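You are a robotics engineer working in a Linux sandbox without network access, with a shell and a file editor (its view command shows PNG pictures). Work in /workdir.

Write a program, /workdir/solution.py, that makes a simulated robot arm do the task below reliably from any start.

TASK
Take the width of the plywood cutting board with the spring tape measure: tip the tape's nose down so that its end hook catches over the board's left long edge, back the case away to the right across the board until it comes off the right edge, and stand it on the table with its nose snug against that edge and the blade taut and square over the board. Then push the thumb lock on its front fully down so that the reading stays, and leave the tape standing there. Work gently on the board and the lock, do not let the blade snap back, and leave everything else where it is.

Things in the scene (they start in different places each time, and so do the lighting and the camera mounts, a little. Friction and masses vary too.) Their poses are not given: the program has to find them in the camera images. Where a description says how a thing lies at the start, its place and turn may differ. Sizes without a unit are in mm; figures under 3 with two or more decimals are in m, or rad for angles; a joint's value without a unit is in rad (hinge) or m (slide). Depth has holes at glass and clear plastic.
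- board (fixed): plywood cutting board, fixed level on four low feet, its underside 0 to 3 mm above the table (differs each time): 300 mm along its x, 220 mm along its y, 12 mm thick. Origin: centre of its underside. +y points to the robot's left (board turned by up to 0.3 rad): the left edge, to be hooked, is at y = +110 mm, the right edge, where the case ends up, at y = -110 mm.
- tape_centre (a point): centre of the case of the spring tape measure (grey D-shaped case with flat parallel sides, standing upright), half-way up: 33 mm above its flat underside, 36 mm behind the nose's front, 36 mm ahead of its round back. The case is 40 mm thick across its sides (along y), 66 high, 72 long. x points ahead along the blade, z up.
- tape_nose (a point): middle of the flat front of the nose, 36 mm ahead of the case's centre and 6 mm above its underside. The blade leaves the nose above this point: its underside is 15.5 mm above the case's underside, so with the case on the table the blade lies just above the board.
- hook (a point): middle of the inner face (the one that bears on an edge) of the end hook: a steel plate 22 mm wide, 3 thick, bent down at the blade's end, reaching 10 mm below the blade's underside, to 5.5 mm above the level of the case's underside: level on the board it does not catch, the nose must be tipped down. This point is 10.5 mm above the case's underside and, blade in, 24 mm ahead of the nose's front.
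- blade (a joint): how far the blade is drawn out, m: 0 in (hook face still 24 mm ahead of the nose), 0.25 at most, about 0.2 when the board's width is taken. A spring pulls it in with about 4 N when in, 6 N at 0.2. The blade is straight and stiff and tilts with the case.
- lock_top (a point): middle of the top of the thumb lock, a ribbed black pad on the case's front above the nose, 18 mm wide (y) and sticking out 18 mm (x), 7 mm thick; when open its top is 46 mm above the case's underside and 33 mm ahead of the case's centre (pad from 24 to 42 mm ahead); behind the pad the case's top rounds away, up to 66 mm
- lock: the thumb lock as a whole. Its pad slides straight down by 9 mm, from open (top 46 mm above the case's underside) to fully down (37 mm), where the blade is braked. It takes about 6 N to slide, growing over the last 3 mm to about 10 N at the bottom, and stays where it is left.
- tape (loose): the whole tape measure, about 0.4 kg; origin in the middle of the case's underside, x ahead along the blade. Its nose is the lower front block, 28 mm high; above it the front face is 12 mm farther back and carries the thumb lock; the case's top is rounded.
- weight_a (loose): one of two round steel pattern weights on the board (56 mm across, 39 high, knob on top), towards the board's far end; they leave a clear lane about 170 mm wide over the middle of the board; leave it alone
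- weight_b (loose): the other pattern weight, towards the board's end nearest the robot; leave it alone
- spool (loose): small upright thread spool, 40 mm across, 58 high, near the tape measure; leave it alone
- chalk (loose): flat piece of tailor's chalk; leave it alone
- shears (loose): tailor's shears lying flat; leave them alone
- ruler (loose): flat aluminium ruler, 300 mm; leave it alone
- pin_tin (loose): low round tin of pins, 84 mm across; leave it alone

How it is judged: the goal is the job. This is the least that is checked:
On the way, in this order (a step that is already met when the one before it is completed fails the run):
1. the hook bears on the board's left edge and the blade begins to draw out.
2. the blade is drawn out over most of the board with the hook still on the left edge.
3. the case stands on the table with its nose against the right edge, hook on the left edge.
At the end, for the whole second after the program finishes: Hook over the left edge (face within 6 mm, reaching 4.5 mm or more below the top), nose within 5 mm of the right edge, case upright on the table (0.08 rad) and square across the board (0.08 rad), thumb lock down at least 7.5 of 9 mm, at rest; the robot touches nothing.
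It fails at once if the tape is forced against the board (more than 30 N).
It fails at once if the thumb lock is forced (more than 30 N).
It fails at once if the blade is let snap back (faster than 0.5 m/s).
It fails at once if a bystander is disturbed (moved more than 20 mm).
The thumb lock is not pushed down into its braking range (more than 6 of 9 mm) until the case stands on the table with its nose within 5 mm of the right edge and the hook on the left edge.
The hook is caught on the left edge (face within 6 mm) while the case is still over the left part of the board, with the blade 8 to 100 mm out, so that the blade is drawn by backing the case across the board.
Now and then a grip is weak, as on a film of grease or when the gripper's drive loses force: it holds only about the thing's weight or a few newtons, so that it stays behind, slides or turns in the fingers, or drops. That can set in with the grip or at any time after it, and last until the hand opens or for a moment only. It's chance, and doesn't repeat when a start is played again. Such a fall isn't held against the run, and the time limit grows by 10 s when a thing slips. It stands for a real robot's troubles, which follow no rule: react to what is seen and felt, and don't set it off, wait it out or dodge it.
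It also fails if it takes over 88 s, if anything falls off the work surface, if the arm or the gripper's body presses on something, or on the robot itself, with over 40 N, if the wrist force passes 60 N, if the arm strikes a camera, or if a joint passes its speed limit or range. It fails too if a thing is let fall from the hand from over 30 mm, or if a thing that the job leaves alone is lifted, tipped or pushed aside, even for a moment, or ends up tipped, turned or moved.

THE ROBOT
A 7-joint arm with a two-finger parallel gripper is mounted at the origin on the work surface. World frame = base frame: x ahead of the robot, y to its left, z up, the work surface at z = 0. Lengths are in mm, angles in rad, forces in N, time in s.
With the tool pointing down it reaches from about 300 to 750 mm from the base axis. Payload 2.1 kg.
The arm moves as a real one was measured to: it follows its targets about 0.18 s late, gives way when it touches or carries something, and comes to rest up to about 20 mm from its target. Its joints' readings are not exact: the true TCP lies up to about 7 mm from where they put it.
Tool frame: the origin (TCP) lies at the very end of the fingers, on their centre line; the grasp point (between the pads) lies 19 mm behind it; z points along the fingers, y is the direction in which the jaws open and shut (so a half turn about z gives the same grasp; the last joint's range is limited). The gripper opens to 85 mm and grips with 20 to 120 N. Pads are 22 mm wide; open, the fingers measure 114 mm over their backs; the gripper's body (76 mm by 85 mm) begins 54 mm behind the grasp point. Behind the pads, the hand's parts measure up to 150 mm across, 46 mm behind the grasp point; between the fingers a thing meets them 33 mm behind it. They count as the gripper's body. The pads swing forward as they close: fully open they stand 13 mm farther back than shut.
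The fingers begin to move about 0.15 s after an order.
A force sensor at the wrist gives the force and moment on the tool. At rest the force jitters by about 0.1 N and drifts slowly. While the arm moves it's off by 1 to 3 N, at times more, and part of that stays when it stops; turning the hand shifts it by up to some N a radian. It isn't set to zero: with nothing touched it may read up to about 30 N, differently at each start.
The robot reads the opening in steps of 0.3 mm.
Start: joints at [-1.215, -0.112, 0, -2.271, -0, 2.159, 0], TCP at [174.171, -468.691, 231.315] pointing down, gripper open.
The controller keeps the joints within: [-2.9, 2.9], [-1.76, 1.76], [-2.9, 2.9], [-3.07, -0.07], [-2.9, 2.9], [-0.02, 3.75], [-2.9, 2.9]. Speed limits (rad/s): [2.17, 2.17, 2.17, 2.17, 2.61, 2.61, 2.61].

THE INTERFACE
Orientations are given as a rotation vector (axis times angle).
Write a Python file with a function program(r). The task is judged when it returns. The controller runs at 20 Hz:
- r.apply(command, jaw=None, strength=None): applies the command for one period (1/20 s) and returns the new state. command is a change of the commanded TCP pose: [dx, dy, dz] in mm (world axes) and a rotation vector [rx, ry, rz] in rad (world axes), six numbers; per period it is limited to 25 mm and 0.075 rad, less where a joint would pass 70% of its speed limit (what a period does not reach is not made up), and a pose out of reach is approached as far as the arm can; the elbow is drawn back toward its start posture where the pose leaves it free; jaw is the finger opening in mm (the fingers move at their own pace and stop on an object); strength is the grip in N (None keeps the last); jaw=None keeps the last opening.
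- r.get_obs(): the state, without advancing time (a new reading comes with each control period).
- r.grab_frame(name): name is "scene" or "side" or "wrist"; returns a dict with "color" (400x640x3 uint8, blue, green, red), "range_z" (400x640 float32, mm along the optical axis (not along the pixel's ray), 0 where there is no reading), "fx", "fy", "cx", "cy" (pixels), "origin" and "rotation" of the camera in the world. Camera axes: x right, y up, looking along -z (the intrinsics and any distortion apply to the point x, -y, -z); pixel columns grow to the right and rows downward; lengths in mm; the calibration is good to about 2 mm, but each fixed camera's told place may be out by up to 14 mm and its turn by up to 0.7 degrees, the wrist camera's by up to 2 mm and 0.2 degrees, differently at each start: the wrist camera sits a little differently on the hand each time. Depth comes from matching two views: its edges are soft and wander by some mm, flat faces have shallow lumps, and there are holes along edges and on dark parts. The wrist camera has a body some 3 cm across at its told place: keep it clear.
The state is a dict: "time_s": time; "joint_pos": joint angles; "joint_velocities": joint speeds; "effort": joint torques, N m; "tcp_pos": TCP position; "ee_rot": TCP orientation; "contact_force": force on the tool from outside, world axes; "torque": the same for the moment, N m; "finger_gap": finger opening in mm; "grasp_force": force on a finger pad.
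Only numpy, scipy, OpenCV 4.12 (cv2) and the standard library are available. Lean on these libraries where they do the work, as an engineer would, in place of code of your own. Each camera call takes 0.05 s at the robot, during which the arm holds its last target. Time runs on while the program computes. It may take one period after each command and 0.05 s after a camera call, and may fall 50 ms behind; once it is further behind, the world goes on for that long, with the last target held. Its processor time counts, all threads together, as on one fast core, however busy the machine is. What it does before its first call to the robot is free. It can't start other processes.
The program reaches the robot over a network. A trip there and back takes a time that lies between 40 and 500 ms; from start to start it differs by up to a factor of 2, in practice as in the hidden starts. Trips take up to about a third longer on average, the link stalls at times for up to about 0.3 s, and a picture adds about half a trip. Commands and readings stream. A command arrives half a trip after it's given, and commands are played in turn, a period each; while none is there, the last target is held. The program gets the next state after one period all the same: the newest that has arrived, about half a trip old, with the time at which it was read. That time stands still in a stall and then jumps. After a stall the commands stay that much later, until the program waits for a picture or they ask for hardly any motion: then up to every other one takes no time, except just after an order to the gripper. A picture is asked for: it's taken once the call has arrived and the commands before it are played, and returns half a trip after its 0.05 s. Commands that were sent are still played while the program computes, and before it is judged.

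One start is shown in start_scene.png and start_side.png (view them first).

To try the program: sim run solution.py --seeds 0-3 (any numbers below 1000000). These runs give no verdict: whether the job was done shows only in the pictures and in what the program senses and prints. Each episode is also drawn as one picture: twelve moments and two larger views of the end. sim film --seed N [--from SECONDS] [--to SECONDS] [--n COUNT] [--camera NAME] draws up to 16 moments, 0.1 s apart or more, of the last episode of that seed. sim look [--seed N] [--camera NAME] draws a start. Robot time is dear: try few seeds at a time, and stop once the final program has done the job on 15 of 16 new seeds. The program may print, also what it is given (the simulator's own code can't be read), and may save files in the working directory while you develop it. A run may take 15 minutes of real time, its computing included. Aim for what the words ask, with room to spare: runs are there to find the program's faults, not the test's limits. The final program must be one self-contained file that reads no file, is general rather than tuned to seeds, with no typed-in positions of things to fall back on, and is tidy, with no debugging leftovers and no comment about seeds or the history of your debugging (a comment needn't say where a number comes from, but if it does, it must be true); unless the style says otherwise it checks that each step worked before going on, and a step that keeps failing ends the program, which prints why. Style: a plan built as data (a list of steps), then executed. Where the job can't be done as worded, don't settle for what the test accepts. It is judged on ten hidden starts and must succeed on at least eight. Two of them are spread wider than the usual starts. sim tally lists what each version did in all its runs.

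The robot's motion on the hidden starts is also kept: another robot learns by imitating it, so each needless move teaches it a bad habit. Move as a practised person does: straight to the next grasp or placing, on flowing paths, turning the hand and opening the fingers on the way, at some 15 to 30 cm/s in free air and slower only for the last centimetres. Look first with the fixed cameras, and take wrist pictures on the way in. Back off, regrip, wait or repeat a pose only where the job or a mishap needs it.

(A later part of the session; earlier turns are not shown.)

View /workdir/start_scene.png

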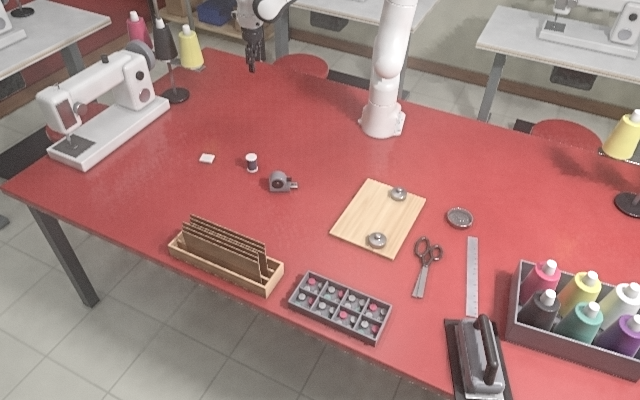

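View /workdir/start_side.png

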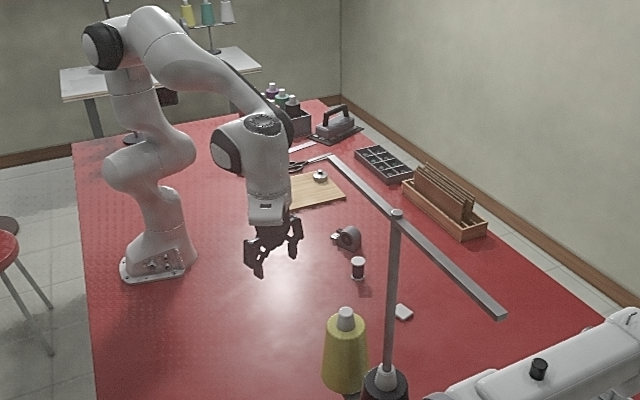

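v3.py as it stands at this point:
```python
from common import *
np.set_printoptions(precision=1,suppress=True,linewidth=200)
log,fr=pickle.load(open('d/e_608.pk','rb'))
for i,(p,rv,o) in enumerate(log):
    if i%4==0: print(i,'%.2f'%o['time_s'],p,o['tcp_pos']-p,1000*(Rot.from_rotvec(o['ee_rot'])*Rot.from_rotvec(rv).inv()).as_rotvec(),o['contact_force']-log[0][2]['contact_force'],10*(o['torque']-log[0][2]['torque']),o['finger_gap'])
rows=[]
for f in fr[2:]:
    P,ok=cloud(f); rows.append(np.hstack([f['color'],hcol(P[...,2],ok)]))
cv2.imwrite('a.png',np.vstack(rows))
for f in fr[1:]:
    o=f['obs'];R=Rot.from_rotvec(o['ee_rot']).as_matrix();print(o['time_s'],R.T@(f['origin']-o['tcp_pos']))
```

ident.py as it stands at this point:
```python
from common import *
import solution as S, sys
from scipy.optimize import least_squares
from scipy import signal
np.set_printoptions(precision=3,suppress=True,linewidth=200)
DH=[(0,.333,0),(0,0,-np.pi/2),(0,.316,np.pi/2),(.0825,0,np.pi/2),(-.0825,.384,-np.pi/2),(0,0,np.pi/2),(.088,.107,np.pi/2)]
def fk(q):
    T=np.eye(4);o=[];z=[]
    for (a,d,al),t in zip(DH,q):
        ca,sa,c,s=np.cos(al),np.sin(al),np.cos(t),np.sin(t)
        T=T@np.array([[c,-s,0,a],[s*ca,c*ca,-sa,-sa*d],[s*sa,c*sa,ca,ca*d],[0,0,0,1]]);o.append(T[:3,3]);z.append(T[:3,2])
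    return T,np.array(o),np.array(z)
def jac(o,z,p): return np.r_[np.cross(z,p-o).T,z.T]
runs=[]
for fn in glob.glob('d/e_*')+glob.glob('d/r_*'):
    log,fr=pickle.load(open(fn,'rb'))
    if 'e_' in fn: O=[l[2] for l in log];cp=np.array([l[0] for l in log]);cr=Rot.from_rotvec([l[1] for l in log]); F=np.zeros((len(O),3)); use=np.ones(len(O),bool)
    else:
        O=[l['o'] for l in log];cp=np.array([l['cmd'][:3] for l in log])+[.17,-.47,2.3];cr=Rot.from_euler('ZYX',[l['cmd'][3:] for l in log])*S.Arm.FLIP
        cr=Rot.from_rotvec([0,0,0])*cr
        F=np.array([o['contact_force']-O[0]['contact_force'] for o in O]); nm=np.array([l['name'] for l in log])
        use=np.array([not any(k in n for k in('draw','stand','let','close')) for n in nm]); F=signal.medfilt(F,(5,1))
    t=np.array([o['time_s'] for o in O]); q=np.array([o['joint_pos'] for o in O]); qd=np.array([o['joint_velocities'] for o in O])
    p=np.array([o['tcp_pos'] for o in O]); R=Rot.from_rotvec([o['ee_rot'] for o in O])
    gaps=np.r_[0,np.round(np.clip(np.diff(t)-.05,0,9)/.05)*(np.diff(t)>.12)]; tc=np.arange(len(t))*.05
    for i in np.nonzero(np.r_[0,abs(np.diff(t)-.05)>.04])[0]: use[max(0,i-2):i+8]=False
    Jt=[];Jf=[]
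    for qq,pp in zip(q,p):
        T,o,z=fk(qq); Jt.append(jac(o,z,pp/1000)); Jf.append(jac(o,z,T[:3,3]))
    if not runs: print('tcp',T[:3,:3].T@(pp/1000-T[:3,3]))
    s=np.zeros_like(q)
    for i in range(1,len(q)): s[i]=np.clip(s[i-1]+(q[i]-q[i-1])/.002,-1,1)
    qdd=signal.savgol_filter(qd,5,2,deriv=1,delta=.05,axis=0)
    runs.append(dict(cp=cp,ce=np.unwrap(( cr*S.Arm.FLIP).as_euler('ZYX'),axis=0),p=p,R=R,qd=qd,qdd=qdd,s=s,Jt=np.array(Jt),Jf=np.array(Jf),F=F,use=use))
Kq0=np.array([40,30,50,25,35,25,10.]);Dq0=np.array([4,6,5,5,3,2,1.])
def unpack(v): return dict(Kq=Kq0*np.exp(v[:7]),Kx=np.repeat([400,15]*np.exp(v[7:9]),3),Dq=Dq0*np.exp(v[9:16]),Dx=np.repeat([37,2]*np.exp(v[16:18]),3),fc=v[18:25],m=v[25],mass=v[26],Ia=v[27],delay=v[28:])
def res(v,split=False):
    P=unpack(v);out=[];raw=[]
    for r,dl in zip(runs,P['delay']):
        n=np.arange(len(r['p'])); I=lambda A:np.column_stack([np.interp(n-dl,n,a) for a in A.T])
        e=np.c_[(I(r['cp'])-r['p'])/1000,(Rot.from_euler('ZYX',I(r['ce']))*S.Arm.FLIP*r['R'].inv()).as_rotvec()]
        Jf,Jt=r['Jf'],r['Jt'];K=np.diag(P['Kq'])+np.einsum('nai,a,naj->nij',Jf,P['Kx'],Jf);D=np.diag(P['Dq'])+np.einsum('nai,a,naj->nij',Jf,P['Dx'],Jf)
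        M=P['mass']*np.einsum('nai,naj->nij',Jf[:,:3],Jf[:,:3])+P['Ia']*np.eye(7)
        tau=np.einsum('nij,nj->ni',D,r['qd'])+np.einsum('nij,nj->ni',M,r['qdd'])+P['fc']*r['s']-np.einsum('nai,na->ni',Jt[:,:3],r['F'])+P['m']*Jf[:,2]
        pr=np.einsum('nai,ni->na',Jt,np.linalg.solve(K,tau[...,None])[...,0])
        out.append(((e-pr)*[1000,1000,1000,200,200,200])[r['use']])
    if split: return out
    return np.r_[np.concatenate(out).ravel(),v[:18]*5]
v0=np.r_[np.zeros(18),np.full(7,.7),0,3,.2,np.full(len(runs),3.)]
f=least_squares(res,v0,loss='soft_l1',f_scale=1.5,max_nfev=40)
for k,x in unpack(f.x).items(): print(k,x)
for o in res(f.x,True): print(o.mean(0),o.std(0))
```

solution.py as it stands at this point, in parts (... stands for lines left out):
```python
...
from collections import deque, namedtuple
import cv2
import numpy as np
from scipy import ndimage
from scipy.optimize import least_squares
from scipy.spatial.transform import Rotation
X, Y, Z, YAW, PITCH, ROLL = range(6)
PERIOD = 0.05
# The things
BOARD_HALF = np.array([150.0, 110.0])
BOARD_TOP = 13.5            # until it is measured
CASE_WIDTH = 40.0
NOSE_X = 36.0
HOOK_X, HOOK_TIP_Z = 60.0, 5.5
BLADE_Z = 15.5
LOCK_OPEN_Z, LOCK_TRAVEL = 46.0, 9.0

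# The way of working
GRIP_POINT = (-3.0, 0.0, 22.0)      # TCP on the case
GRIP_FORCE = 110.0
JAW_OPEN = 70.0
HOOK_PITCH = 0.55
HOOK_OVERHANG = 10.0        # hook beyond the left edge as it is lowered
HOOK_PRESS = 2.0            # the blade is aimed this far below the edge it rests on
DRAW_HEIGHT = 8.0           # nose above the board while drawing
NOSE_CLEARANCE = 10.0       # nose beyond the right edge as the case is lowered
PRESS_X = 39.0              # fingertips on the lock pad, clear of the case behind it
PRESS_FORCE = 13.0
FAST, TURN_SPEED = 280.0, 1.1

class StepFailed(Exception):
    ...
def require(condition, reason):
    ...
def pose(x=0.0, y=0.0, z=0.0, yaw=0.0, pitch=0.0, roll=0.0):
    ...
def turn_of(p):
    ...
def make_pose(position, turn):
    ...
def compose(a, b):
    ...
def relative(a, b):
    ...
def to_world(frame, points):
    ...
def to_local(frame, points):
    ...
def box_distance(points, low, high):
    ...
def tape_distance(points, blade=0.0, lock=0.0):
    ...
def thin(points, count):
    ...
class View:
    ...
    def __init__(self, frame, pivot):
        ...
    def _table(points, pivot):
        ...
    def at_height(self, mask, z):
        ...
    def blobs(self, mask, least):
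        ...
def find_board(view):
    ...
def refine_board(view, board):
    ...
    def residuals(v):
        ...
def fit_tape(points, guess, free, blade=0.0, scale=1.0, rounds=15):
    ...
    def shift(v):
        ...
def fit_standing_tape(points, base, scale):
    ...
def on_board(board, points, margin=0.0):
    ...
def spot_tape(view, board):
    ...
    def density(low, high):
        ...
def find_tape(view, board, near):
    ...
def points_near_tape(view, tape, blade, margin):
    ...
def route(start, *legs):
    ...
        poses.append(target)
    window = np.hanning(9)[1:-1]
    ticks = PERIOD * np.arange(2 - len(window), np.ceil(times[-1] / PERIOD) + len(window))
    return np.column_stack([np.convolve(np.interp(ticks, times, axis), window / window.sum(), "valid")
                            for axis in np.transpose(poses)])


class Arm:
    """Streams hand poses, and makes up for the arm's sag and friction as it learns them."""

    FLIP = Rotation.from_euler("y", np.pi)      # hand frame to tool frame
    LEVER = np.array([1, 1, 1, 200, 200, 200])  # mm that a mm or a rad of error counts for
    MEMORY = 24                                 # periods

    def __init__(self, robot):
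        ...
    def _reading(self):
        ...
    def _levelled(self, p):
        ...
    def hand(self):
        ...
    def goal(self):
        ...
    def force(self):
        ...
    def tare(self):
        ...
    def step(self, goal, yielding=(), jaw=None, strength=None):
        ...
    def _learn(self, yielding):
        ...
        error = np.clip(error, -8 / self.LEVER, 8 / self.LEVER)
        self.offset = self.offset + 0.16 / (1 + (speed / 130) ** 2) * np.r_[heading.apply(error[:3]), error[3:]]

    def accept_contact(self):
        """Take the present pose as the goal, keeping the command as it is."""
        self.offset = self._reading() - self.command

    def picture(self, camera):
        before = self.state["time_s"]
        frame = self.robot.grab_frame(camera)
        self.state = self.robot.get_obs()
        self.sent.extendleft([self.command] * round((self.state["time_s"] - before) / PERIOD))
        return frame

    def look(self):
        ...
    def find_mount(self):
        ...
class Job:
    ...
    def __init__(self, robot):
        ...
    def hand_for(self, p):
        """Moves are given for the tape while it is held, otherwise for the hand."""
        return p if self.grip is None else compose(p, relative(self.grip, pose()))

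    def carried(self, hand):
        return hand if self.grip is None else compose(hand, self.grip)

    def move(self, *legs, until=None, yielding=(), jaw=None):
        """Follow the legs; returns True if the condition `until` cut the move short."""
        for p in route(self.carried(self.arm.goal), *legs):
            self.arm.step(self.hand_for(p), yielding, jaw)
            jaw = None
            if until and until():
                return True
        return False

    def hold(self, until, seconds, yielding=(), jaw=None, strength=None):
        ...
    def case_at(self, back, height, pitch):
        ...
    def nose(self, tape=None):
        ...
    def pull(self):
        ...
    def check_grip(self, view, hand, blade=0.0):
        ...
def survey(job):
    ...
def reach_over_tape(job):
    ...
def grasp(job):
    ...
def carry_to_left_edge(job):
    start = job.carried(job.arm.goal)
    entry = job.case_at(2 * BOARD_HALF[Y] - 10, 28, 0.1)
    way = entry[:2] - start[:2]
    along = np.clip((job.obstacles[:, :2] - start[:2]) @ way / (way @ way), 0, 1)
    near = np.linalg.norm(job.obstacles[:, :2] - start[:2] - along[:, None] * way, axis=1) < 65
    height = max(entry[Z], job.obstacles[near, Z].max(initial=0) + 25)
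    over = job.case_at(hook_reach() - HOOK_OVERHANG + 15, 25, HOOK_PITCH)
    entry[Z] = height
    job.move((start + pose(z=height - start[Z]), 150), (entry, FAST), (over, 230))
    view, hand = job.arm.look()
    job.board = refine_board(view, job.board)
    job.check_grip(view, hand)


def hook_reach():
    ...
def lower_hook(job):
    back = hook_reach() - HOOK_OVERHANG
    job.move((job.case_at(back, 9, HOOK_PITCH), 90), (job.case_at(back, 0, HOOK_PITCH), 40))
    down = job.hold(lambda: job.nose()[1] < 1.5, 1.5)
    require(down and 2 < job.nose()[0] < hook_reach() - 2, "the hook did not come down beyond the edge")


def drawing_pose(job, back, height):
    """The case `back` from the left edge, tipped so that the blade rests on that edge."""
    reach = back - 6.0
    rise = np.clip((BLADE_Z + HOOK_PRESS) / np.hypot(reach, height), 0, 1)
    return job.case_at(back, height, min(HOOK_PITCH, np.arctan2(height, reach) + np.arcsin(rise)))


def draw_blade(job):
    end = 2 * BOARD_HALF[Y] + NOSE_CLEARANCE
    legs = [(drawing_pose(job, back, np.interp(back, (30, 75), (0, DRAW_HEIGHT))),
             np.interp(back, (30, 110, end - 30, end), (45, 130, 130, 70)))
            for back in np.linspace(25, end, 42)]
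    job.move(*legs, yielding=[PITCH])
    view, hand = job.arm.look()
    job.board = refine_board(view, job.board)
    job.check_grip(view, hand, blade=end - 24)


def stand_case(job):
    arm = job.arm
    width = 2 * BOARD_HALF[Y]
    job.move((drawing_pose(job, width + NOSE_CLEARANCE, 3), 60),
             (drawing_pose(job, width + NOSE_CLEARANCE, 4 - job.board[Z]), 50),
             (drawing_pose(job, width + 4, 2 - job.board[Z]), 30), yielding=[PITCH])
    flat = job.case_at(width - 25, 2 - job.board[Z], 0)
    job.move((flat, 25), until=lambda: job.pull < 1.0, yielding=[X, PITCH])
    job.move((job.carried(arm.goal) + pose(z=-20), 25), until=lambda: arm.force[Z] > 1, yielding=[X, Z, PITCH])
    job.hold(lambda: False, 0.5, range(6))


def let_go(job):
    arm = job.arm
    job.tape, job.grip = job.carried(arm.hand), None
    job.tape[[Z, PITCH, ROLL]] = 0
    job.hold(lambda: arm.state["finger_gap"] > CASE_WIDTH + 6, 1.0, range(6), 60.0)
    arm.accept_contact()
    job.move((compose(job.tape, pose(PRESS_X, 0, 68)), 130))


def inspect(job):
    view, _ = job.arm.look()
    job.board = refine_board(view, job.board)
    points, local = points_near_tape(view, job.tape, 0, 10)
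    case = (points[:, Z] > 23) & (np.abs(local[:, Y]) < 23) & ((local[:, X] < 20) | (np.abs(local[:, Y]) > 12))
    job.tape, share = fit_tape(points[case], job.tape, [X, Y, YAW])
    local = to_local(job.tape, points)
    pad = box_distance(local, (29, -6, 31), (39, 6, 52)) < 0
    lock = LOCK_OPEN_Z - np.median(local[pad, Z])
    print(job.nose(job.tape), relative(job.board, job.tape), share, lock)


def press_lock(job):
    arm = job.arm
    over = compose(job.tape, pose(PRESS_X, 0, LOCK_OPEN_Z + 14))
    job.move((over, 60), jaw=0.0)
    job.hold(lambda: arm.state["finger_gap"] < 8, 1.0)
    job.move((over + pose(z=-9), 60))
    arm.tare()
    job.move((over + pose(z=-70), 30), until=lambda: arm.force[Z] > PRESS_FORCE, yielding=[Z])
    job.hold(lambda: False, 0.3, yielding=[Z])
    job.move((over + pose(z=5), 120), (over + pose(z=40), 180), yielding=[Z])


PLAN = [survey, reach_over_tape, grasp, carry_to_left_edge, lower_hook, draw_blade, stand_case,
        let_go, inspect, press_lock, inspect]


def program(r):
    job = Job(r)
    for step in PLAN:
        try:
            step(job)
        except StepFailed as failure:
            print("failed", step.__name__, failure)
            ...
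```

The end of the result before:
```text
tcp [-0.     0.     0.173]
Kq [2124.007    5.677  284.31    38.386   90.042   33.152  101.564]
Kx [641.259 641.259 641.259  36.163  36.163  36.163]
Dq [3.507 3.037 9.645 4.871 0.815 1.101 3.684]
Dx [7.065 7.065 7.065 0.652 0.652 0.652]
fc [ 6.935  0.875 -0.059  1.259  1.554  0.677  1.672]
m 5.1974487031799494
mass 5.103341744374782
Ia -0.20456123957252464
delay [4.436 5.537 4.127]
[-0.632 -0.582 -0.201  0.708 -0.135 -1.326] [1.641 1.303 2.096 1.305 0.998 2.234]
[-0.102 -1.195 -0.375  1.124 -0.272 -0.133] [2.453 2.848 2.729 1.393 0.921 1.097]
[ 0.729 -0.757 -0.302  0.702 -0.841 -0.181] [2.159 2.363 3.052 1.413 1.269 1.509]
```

```bash
cd /workdir; cat > id2.py <<'E'
exec(open('ident.py').read().split('runs=[]')[0])
log,fr=pickle.load(open('d/e_608.pk','rb'))
q0=np.array([-1.215,-0.112,0,-2.271,0,2.159,0]);qd=q0.copy()
def tcp(q):
    T,o,z=fk(q);p=T[:3,3]+T[:3,2]*.1729;return p,Rot.from_matrix(T[:3,:3]),jac(o,z,p)
p0,R0,_=tcp(q0);print(p0)
Rm=Rot.from_rotvec(log[0][2]['ee_rot'])
Q=np.array([l[2]['joint_pos'] for l in log]);E=np.array([l[2]['effort'] for l in log]);D=[]
for p,rv,o in log:
    R=Rot.from_rotvec(rv)*Rm.inv()*R0
    for k in range(3):
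        pp,RR,J=tcp(qd);Ji=np.linalg.pinv(J);qd=qd+Ji@np.r_[p/1000-pp,(R*RR.inv()).as_rotvec()]+(k==0)*.1*(np.eye(7)-Ji@J)@(q0-qd)
    D.append(qd.copy())
D=np.array(D);im=np.full((7*200,1900,3),255,np.uint8)
for j in range(7):
    e=np.r_[np.zeros(5),D[:-5,j]-Q[5:,j]];v=np.gradient(D[:,j])*20
    cv2.line(im,(0,200*j+100),(1900,200*j+100),(180,180,180))
    for y,c in ((e*2000,(0,0,255)),(np.r_[np.zeros(5),v[:-5]]*150,(255,0,0)),(np.gradient(Q[:,j])*20*150,(0,160,0))):
        cv2.polylines(im,[np.c_[np.arange(len(y))*4,200*j+100-y].astype(np.int32)],False,c)
cv2.imwrite('a.png',im)
E
python3 id2.py
```

View /workdir/a.png

```text
[ 0.174 -0.469  0.232]
```

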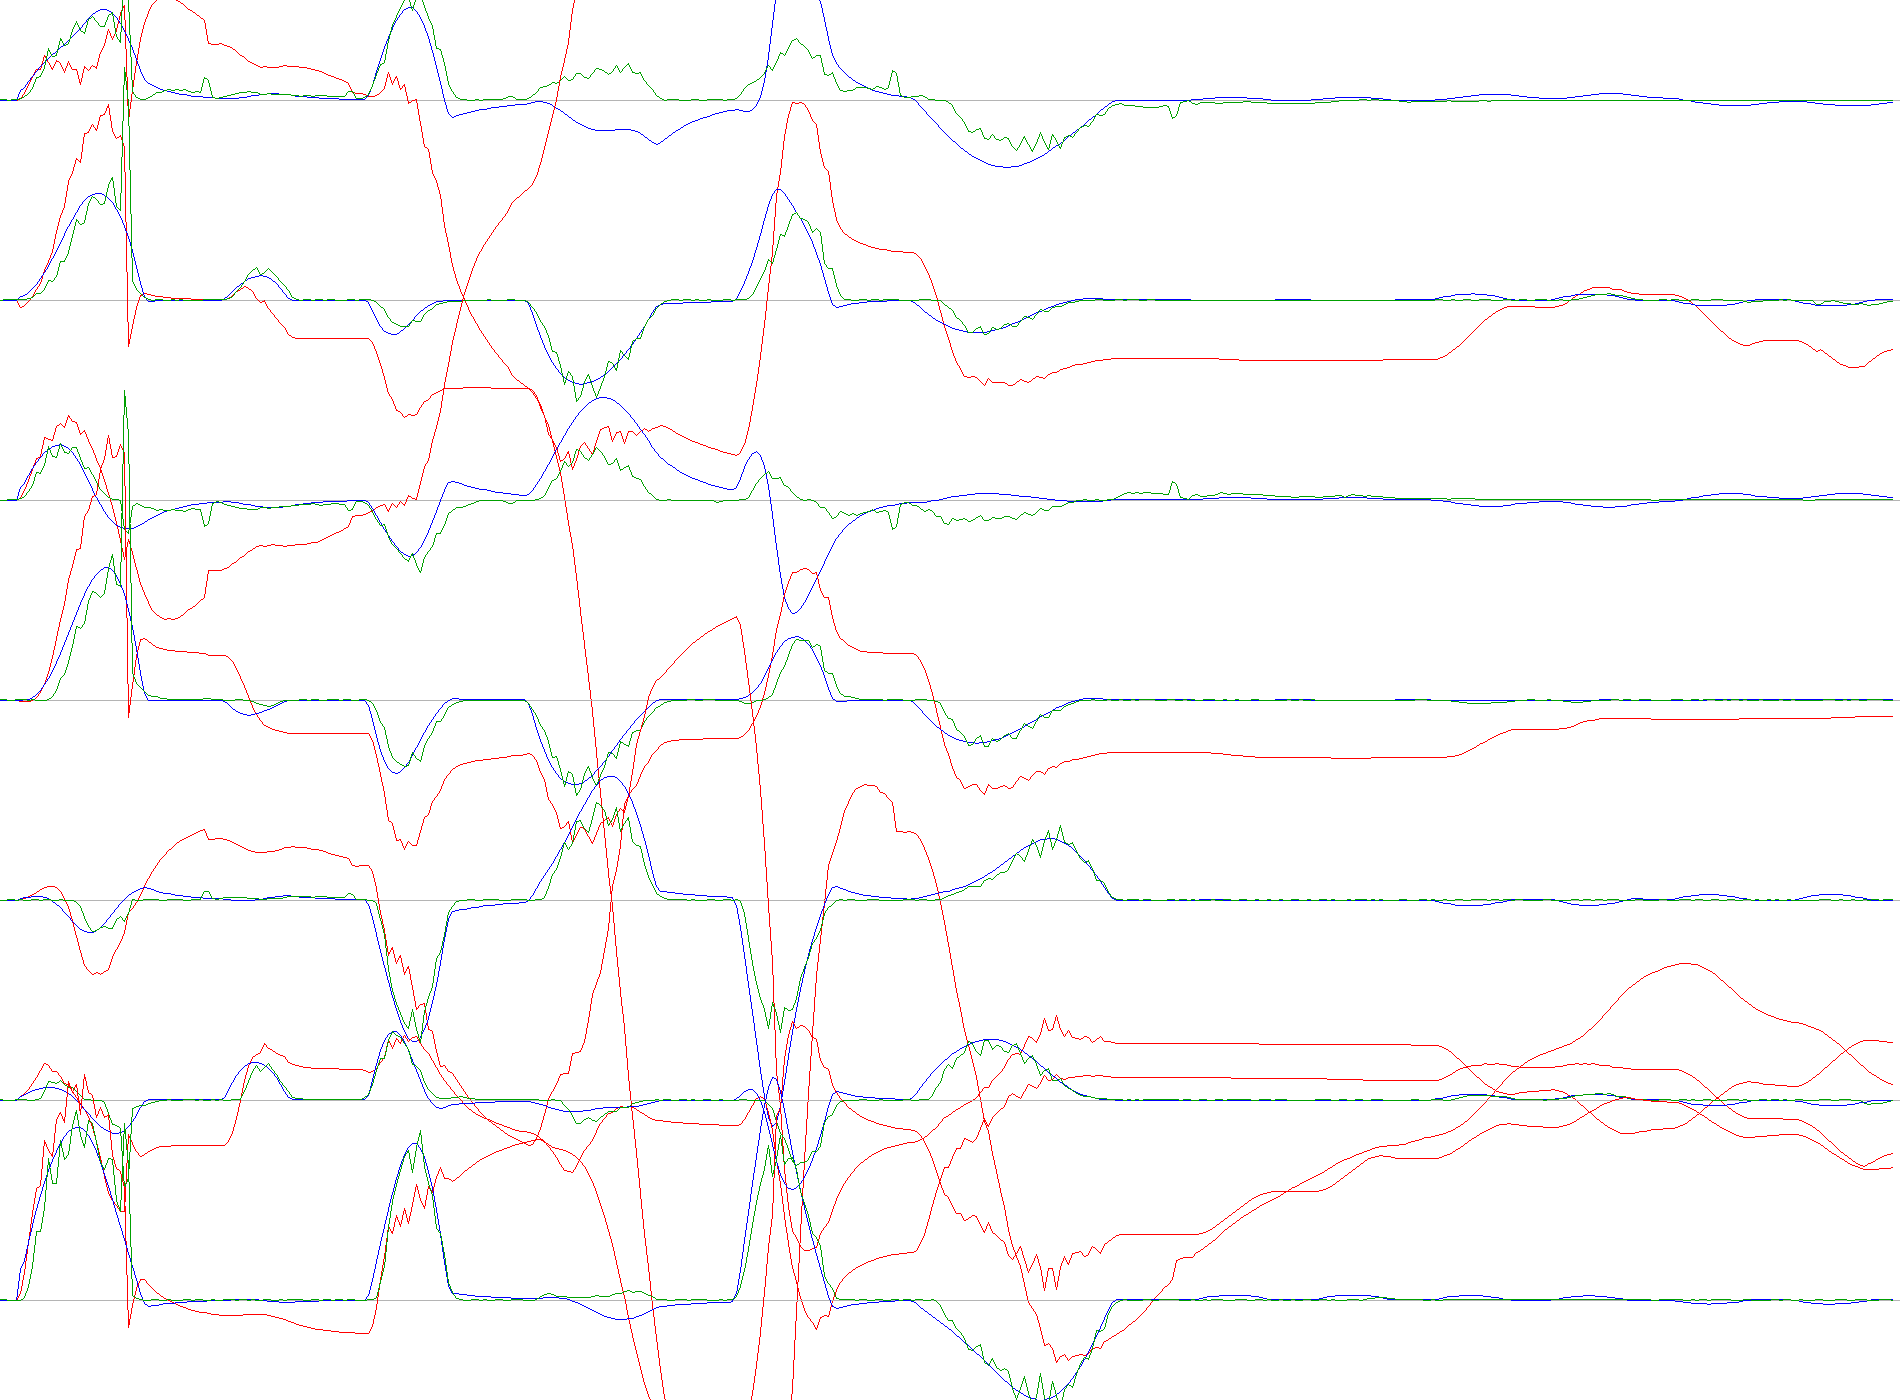

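```bash
cd /workdir; cat > id3.py <<'E'
exec(open('ident.py').read().split('Kq0=')[0])
W=np.array([1000,1000,1000,200,200,200])
def prep(r,dl,width):
    n=np.arange(len(r['p'])); I=lambda A:np.column_stack([np.interp(n-dl,n,a) for a in A.T])
    cp=I(r['cp']);cr=Rot.from_euler('ZYX',I(r['ce']))*S.Arm.FLIP
    e=np.c_[(cp-r['p'])/1000,(cr*r['R'].inv()).as_rotvec()]
    return e,cp,cr
def design(r,dl,width,src):
    e,cp,cr=prep(r,dl,width); J=r['Jt']
    if src=='cmd':
        dx=np.r_[np.zeros((1,6)),np.c_[np.diff(cp,axis=0)/1000,(cr[1:]*cr[:-1].inv()).as_rotvec()]]
    else: dx=np.r_[np.zeros((1,6)),np.c_[np.diff(r['p'],axis=0)/1000,(r['R'][1:]*r['R'][:-1].inv()).as_rotvec()]]
    dq=np.einsum('nia,na->ni',np.linalg.pinv(J),dx); s=np.zeros_like(dq)
    for i in range(1,len(s)): s[i]=np.clip(s[i-1]+dq[i]/width,-1,1)
    Jf=r['Jf'];K=np.diag([40,30,50,25,35,25,10.])+np.einsum('nai,a,naj->nij',Jf,np.repeat(KX,3),Jf)
    C=J@np.linalg.inv(K)
    B=C if MODE=='K' else J
    ddq=np.gradient(signal.savgol_filter(dq,5,1,axis=0),axis=0)*400
    A=np.concatenate([B*s[:,None],B*dq[:,None]*20,np.einsum('nai,ni->na',C,-np.einsum('nai,na->ni',J[:,:3],r['F']))[...,None],np.einsum('nai,ni->na',C,Jf[:,2])[...,None],np.einsum('nai,ni->na',C,np.einsum('nai,naj,nj->ni',Jf[:,:3],Jf[:,:3],ddq))[...,None]],2)
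    u=r['use'];return (A[u]*W[:,None]).reshape(-1,A.shape[2]),(e[u]*W).ravel()
for MODE in 'JK':
 for KX in ([400,15],[750,15],[600,30]):
  for src in ('meas',):
    D=[design(r,dl,.002,src) for r,dl in zip(runs,(4.4,5.5,4.2))]
    A=np.vstack([d[0] for d in D]);b=np.concatenate([d[1] for d in D]);c=np.linalg.lstsq(A,b,rcond=None)[0]
    print(MODE,KX,src,c,'\n   ',b.reshape(-1,6).std(0),(b-A@c).reshape(-1,6).std(0))
E
python3 id3.py
```

```text
tcp [-0.     0.     0.173]
J [400, 15] meas [-0.001  0.004 -0.001  0.007  0.012  0.006  0.008  0.016  0.071  0.024  0.065  0.018  0.048  0.036  0.778  3.974  2.486] 
    [7.109 3.279 6.002 3.078 2.033 2.49 ] [4.169 2.359 3.511 1.617 2.004 1.828]
J [750, 15] meas [-0.001  0.004 -0.001  0.008  0.012  0.006  0.008  0.016  0.07   0.024  0.063  0.018  0.046  0.036  1.178  6.88   4.234] 
    [7.109 3.279 6.002 3.078 2.033 2.49 ] [4.111 2.362 3.49  1.646 1.96  1.833]
J [600, 30] meas [-0.001  0.004 -0.001  0.007  0.012  0.007  0.008  0.016  0.07   0.025  0.064  0.018  0.045  0.036  1.043  5.901  3.791] 
    [7.109 3.279 6.002 3.078 2.033 2.49 ] [4.097 2.317 3.456 1.616 1.936 1.84 ]
K [400, 15] meas [-0.389  0.938 -0.33   0.975  0.693  0.337  0.194  2.929  3.982  5.992  2.927 -0.065  0.786  0.589  0.82   3.395  2.451] 
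    [7.109 3.279 6.002 3.078 2.033 2.49 ] [2.59  2.533 2.635 1.537 1.104 1.87 ]
K [750, 15] meas [-0.481  1.265 -0.5    1.526  0.697  0.314  0.195  5.939  6.007  7.425  3.689 -0.265  0.128  0.549  1.224  5.637  4.26 ] 
    [7.109 3.279 6.002 3.078 2.033 2.49 ] [2.742 2.409 2.666 1.692 1.274 1.93 ]
K [600, 30] meas [-0.451  1.126 -0.487  1.201  0.842  0.485  0.282  3.329  5.182  8.461  3.228 -0.338  0.662  0.823  1.081  5.076  3.712] 
    [7.109 3.279 6.002 3.078 2.033 2.49 ] [2.55  2.424 2.616 1.586 1.09  1.932]
```

```bash
cd /workdir; cat > id4.py <<'E'
src=open('id3.py').read().split("for MODE in")[0]
src=src.replace("; s=np.zeros_like(dq)","; dq=dq+NULL*np.einsum('nij,nj->ni',np.eye(7)-np.linalg.pinv(J)@J,signal.lfilter([.3],[1,-.7],r['qd'],axis=0))*.05; s=np.zeros_like(dq)")
exec(src)
from scipy.optimize import nnls
MODE='K'
for KX in ([400,15],[600,25]):
 for NULL in (0,1):
  for w in (.001,.004):
    D=[design(r,dl,w,'meas') for r,dl in zip(runs,(4.4,5.5,4.2))]
    A=np.vstack([d[0] for d in D]);b=np.concatenate([d[1] for d in D]);c=nnls(A,b)[0]
    print(KX,NULL,w,c,'\n   ',(b-A@c).reshape(-1,6).std(0))
    k=[0,1,2,3,4,5,6,14,15]
    lag=np.concatenate([ (np.einsum('nai,ni->na',r['Jt'],r['qd'])*W)[r['use']].ravel() for r in runs])
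    A2=np.c_[A[:,k],lag];c=nnls(A2,b)[0];print('      simple',c,(b-A2@c).reshape(-1,6).std(0))
E
python3 id4.py
```

```text
tcp [-0.     0.     0.173]
[400, 15] 0 0.001 [0.    0.951 0.    0.965 0.572 0.322 0.182 1.752 3.964 4.099 2.971 0.213 0.863 0.606 0.817 3.387 2.398] 
    [2.646 2.475 2.604 1.467 1.13  1.959]
      simple [0.    1.23  0.    1.241 0.571 0.373 0.26  0.845 3.535 0.023] [3.404 2.748 2.928 1.508 1.183 2.049]
[400, 15] 0 0.004 [0.    0.886 0.    0.99  0.57  0.324 0.154 1.687 4.109 3.901 2.895 0.223 0.774 0.64  0.815 3.426 2.506] 
    [2.581 2.436 2.798 1.55  1.149 1.974]
      simple [0.    1.178 0.    1.255 0.565 0.374 0.242 0.844 3.579 0.023] [3.373 2.695 3.166 1.604 1.202 2.074]
[400, 15] 1 0.001 [0.463 0.958 0.367 0.967 0.616 0.325 0.238 0.264 3.955 3.691 2.994 0.016 0.855 0.536 0.817 3.372 2.228] 
    [2.661 2.403 2.573 1.377 1.05  1.951]
      simple [0.    1.22  0.153 1.253 0.621 0.371 0.32  0.853 3.524 0.023] [3.426 2.69  2.915 1.492 1.088 2.005]
[400, 15] 1 0.004 [0.414 0.882 0.032 0.994 0.671 0.322 0.205 0.443 4.148 4.475 2.88  0.    0.75  0.578 0.807 3.43  2.306] 
    [2.605 2.35  2.801 1.424 1.046 1.851]
      simple [0.    1.167 0.    1.259 0.646 0.367 0.285 0.845 3.588 0.023] [3.412 2.588 3.173 1.461 1.089 1.968]
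[600, 25] 0 0.001 [0.    1.141 0.    1.222 0.636 0.412 0.24  2.431 5.138 5.434 3.317 0.077 0.675 0.76  1.077 4.947 3.569] 
    [2.642 2.39  2.591 1.512 1.123 1.995]
      simple [0.    1.51  0.    1.538 0.64  0.452 0.341 1.124 5.133 0.023] [3.325 2.688 2.898 1.557 1.171 2.059]
[600, 25] 0 0.004 [0.    1.065 0.    1.259 0.633 0.424 0.193 2.384 5.289 5.14  3.239 0.094 0.559 0.819 1.074 4.997 3.718] 
    [2.558 2.353 2.778 1.594 1.12  2.015]
      simple [0.    1.443 0.    1.562 0.629 0.457 0.311 1.122 5.191 0.023] [3.289 2.639 3.133 1.651 1.178 2.093]
[600, 25] 1 0.001 [0.644 1.159 0.466 1.223 0.661 0.426 0.318 0.398 5.104 4.591 3.354 0.    0.639 0.665 1.072 4.921 3.37 ] 
    [2.658 2.312 2.555 1.418 1.064 1.957]
      simple [0.    1.501 0.207 1.559 0.7   0.46  0.425 1.133 5.12  0.023] [3.346 2.625 2.884 1.525 1.101 1.988]
[600, 25] 1 0.004 [0.54  1.065 0.018 1.264 0.722 0.427 0.269 0.795 5.323 5.611 3.222 0.    0.528 0.73  1.064 4.997 3.479] 
    [2.581 2.266 2.78  1.479 1.024 1.891]
      simple [0.    1.432 0.    1.57  0.722 0.455 0.377 1.124 5.204 0.023] [3.325 2.533 3.14  1.506 1.064 1.974]
```

```bash
cd /workdir; python3 - <<'E'
s=open('solution.py').read()
a=s.index('class Arm:'); b=s.index('    def picture(self')
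s=s[:a]+'''class Give:
    """How far the soft arm stays behind its command, from joint friction, damping and load."""

    # Links as modified Denavit-Hartenberg (a, d, alpha) in m, up to the flange
    LINKS = [(0, 0.333, 0), (0, 0, -np.pi / 2), (0, 0.316, np.pi / 2), (0.0825, 0, np.pi / 2),
             (-0.0825, 0.384, -np.pi / 2), (0, 0, np.pi / 2), (0.088, 0.107, np.pi / 2)]
    JOINT_SPRING = np.diag([40.0, 30, 50, 25, 35, 25, 10])
    FLANGE_SPRING = np.diag([400.0, 400, 400, 15, 15, 15])
    FRICTION = np.array([0.25, 0.85, 0.2, 0.85, 0.5, 0.28, 0.17])
    DAMPING = np.array([1.0, 3.8, 3.5, 2.9, 0.0, 0.8, 0.55])
    SAG = np.array([0, 0, -3.4])
    LOAD_SHARE = 0.82
    PLAY = 0.004    # joint travel over which friction builds up

    def __init__(self):
        self.rubbing = np.zeros(7)

    def _jacobians(self, state):
        """At the flange and at the TCP."""
        frame, origins, axes = np.eye(4), [], []
        for (a, d, alpha), q in zip(self.LINKS, state["joint_pos"]):
            ca, sa, c, s = np.cos(alpha), np.sin(alpha), np.cos(q), np.sin(q)
            frame = frame @ [[c, -s, 0, a], [s * ca, c * ca, -sa, -sa * d],
                             [s * sa, c * sa, ca, ca * d], [0, 0, 0, 1]]
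            origins.append(frame[:3, 3])
            axes.append(frame[:3, 2])
        return [np.c_[np.cross(axes, point - np.array(origins)), axes].T
                for point in (frame[:3, 3], state["tcp_pos"] / 1000)]

    def lead(self, state, motion, load):
        """The twist to add to a command that moves on by the twist `motion` under `load`."""
        units = np.repeat([1000, 1], 3)
        flange, tcp = self._jacobians(state)
        travel = np.linalg.pinv(tcp) @ (motion / units)
        self.rubbing = np.clip(self.rubbing + travel / self.PLAY, -1, 1)
        torque = (self.FRICTION * self.rubbing + self.DAMPING * travel / PERIOD
                  - flange[:3].T @ self.SAG - self.LOAD_SHARE * tcp[:3].T @ load)
        stiffness = self.JOINT_SPRING + flange.T @ self.FLANGE_SPRING @ flange
        return units * (tcp @ np.linalg.solve(stiffness, torque))


def twist(a, b):
    """Shift and rotation vector from pose a to pose b, in world axes."""
    return np.r_[b[:3] - a[:3], (turn_of(b) * turn_of(a).inv()).as_rotvec()]


class Arm:
    """Streams hand poses, leading them by the arm's expected give and by the error still left."""

    FLIP = Rotation.from_euler("y", np.pi)      # hand frame to tool frame
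    LEVER = np.array([1, 1, 1, 200, 200, 200])  # mm that a mm or a rad of error counts for
    MEMORY = 24                                 # periods

    def __init__(self, robot):
        self.robot = robot
        self.state = robot.get_obs()
        self.fresh = False
        self.tilt, self.table_z = Rotation.identity(), 0.0
        self.command = self._reading()
        self.sent = deque([self.command] * self.MEMORY, self.MEMORY)
        self.give, self.lead = Give(), np.zeros(6)
        self.load = np.zeros(3)     # force expected on the hand
        self.offset = pose()        # error that the lead leaves
        self.lag = 4.5              # periods from a command to its reading
        self.zero = self.state["contact_force"]
        self.forces = deque([self.zero] * 3, 3)

    def _reading(self):
        return make_pose(self.state["tcp_pos"], Rotation.from_rotvec(self.state["ee_rot"]) * self.FLIP)

    def _levelled(self, p):
        return make_pose(p[:3] - (0, 0, self.table_z), self.tilt * turn_of(p))

    @property
    def hand(self):
        """Where the hand was last read to be, over the table as last seen."""
        return self._levelled(self._reading())

    @property
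    def goal(self):
        """Where the hand is expected to come to rest."""
        return self._levelled(self.command + self.offset)

    @property
    def force(self):
        return np.mean(self.forces, axis=0) - self.zero

    def tare(self):
        self.zero = np.mean(self.forces, axis=0)

    def step(self, goal, yielding=(), jaw=None, strength=None):
        """One period towards the goal. Along the hand's `yielding` axes contact is not fought."""
        goal = make_pose(goal[:3] + (0, 0, self.table_z), self.tilt.inv() * turn_of(goal))
        if self.fresh:
            self._learn(yielding)
        command = goal - self.offset
        motion = twist(self.command, command)
        change = 0.6 * (self.give.lead(self.state, motion, self.load) - self.lead)
        before = self.state["time_s"]
        self.state = self.robot.apply(motion + change, jaw, strength)
        self.fresh = self.state["time_s"] > before
        self.command, self.lead = command, self.lead + change
        self.sent.appendleft(command)
        self.forces.append(self.state["contact_force"])

    def _learn(self, yielding):
        """Compare the reading with the earlier command it answers, allowing for a varying lag."""
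        sent = np.array(self.sent)
        lags = np.arange(1, self.MEMORY - 1, 0.25)
        past = np.column_stack([np.interp(lags, np.arange(self.MEMORY), axis) for axis in sent.T])
        errors = self._reading() - self.offset - past
        best = np.argmin(((errors * self.LEVER) ** 2).sum(axis=1) + (2.5 * (lags - self.lag)) ** 2)
        index = int(lags[best])
        speed = np.linalg.norm((sent[index] - sent[index + 1]) * self.LEVER) / PERIOD
        if speed > 150:
            self.lag += 0.1 * (lags[best] - self.lag)
        heading = Rotation.from_euler("z", self.command[YAW])
        error = np.r_[heading.inv().apply(errors[best, :3]), errors[best, 3:]]
        error[list(yielding)] = 0
        error = np.clip(error, -6 / self.LEVER, 6 / self.LEVER)
        gain = 0.12 / (1 + (speed / 130) ** 2)
        self.offset = self.offset + gain * np.r_[heading.apply(error[:3]), error[3:]]

'''+s[b:]
s=s.replace('''    def move(self, *legs, until=None, yielding=(), jaw=None):
        """Follow the legs; returns True if the condition `until` cut the move short."""
        for p in route(self.carried(self.arm.goal), *legs):
''','''    def move(self, *legs, until=None, yielding=(), jaw=None, load=None):
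        """Follow the legs; returns True if the condition `until` cut the move short."""
        for p in route(self.carried(self.arm.goal), *legs):
            if load:
                self.arm.load = turn_of(self.board).apply(load(p))
''')
s=s.replace("HOOK_PRESS = 2.0","HOOK_PRESS = 5.0").replace("LOCK_OPEN_Z, LOCK_TRAVEL = 46.0, 9.0","LOCK_OPEN_Z, LOCK_TRAVEL = 46.0, 9.0\nWEIGHT, SPRING_IN, SPRING_OUT = 4.0, 4.0, 6.0")
s=s.replace("(entry, FAST), (over, 230))","(entry, FAST), (over, 230),\n             load=lambda p: (0, 0, -WEIGHT))")
s=s.replace("lambda: job.nose()[1] < 1.5, 1.5","lambda: job.nose()[1] < 2.5, 1.5")
s=s.replace("(job.case_at(back, 0, HOOK_PITCH), 40))","(job.case_at(back, -0.5, HOOK_PITCH), 40))")
s=s.replace("def drawing_pose(job, back, height):","def drawing_pose(job, back, height, press=HOOK_PRESS):").replace("(BLADE_Z + HOOK_PRESS)","(BLADE_Z + press)").replace("back - 6.0","back - 3.0")
s=s.replace("job.move(*legs, yielding=[PITCH])","""job.move(*legs, yielding=[PITCH],
             load=lambda p: (np.interp(job.nose(p)[0], (20, 26, end), (0, SPRING_IN, SPRING_OUT)), 0, 1.5 - WEIGHT))""")
a=s.index('def stand_case'); b=s.index('def inspect')
s=s[:a]+'''def stand_case(job):
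    arm = job.arm
    width, table = 2 * BOARD_HALF[Y], -job.board[Z]
    job.move((drawing_pose(job, width + NOSE_CLEARANCE, 3), 60),
             (drawing_pose(job, width + NOSE_CLEARANCE - 1, table + 5), 60),
             (drawing_pose(job, width + 4, table + 2, 3), 40),
             (drawing_pose(job, width - 1, table - 1, 1), 25), yielding=[PITCH])

    def snug():
        back, height = job.nose()
        if job.pull > 2:
            arm.load -= turn_of(job.board).apply((0.6, 0, 0))
        if arm.force[Z] < -0.5 or height > table + 2:
            arm.load[Z] += 0.5
        return job.pull < 2.5 and arm.force[Z] > -1 and back < width + 3 and height < table + 2.5

    require(job.hold(snug, 1.5, range(6)), "the case does not stand against the right edge")


def let_go(job):
    arm = job.arm
    job.tape, job.grip = job.carried(arm.hand), None
    job.tape[[Z, PITCH, ROLL]] = 0
    arm.load = np.zeros(3)
    job.hold(lambda: arm.state["finger_gap"] > CASE_WIDTH + 2, 1.0, range(6), 58.0)
    job.move((compose(job.tape, pose(PRESS_X, 0, 64)), 140))


'''+s[b:]
a=s.index('def press_lock'); b=s.index('PLAN =')
s=s[:a]+'''def press_lock(job):
    arm = job.arm
    pad = compose(job.tape, pose(PRESS_X, 0, LOCK_OPEN_Z))
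    job.move((pad + pose(z=12), 60), jaw=0.0)
    job.hold(lambda: arm.state["finger_gap"] < 20 and np.all(np.abs(relative(pad, arm.hand)[:2]) < 2.5), 1.5)
    arm.tare()
    job.move((pad + pose(z=3), 50), (pad - pose(z=LOCK_TRAVEL), 25), yielding=range(6),
             load=lambda p: (0, 0, np.interp(pad[Z] - p[Z], (0, 2, 6, LOCK_TRAVEL), (0, 6, 6, 10))))

    def home():
        arm.load[Z] += 0.5
        return arm.force[Z] > PRESS_FORCE

    job.hold(home, 1.5, range(6))
    job.move((pad + pose(z=55), 160), yielding=range(6), load=lambda p: (0, 0, 0))


'''+s[b:]
s=s.replace("print(job.nose(job.tape), relative(job.board, job.tape), share, lock)","print(np.round([*job.nose(job.tape), *relative(job.board, job.tape)[[1,3]], share, lock],3).tolist())")
open('solution.py','w').write(s)
E
cat solution.py tail.py > dev.py; sim run dev.py --seeds 0-7
```

```text
seed 0: ran (19.15 s, 0.17 s of it while the program computed)
  peaks (forces smoothed over 0.04 s; joint_speed as a share of its limit): {'wrist_N': 14.72, 'joint_speed': 0.51}
  printed:
    [219.832, -12.131, -1.086, 0.002, 1.0, -0.092]
    [220.067, -12.14, -1.032, 0.006, 1.0, 8.812]
    key 1537_502
seed 1: ran (18.2 s, 0.17 s of it while the program computed)
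  peaks (forces smoothed over 0.04 s; joint_speed as a share of its limit): {'wrist_N': 14.88, 'joint_speed': 0.45}
  printed:
    [220.087, -12.179, -2.07, -0.017, 1.0, -0.02]
    [220.018, -12.187, -2.108, -0.016, 1.0, 9.062]
    key 1543_483
seed 2: ran (18.54 s, 0.17 s of it while the program computed)
  peaks (forces smoothed over 0.04 s; joint_speed as a share of its limit): {'wrist_N': 14.17, 'joint_speed': 0.4}
  printed:
    [220.422, -14.241, 1.35, -0.015, 1.0, -0.232]
    [220.686, -14.184, 1.272, -0.004, 0.994, 9.019]
    key 1554_514
seed 3: ran (18.09 s, 0.23 s of it while the program computed)
  peaks (forces smoothed over 0.04 s; joint_speed as a share of its limit): {'wrist_N': 15.69, 'joint_speed': 0.56}
  printed:
    [220.428, -14.361, 0.293, -0.017, 1.0, 0.163]
    [220.174, -14.321, -0.074, 0.004, 1.0, 9.09]
    key 1556_501
seed 4: ran (18.17 s, 0.11 s of it while the program computed)
  peaks (forces smoothed over 0.04 s; joint_speed as a share of its limit): {'wrist_N': 14.67, 'joint_speed': 0.52}
  printed:
    [220.335, -14.935, 0.142, -0.016, 1.0, -0.173]
    [220.309, -14.943, -0.311, -0.013, 1.0, 8.897]
    key 1552_523
seed 5: ran (19.43 s, 0.12 s of it while the program computed)
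  peaks (forces smoothed over 0.04 s; joint_speed as a share of its limit): {'wrist_N': 14.69, 'joint_speed': 0.45}
  printed:
    [220.318, -13.568, -0.04, -0.013, 1.0, -0.093]
    [220.29, -13.564, 0.373, -0.019, 1.0, 8.759]
    key 1547_495
seed 6: ran (19.87 s, 0.17 s of it while the program computed)
  peaks (forces smoothed over 0.04 s; joint_speed as a share of its limit): {'wrist_N': 15.23, 'joint_speed': 0.51}
  printed:
    [220.101, -12.879, -0.01, -0.011, 1.0, 0.009]
    [220.187, -12.888, -0.028, -0.009, 1.0, 9.081]
    key 1541_503
seed 7: ran (19.02 s, 0.12 s of it while the program computed)
  peaks (forces smoothed over 0.04 s; joint_speed as a share of its limit): {'wrist_N': 14.99, 'joint_speed': 0.54}
  printed:
    [220.135, -14.311, 1.088, -0.015, 1.0, -0.11]
    [220.226, -14.322, 1.573, -0.017, 1.0, 8.96]
    key 1529_491
seed 0 drawn, picture: /workdir/pics/film_17_0.png
seed 1 drawn, picture: /workdir/pics/film_17_1.png
seed 2 drawn, picture: /workdir/pics/film_17_2.png
seed 3 drawn, picture: /workdir/pics/film_17_3.png
seed 4 drawn, picture: /workdir/pics/film_17_4.png
seed 5 drawn, picture: /workdir/pics/film_17_5.png
seed 6 drawn, picture: /workdir/pics/film_17_6.png
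seed 7 drawn, picture: /workdir/pics/film_17_7.png
8 run
```

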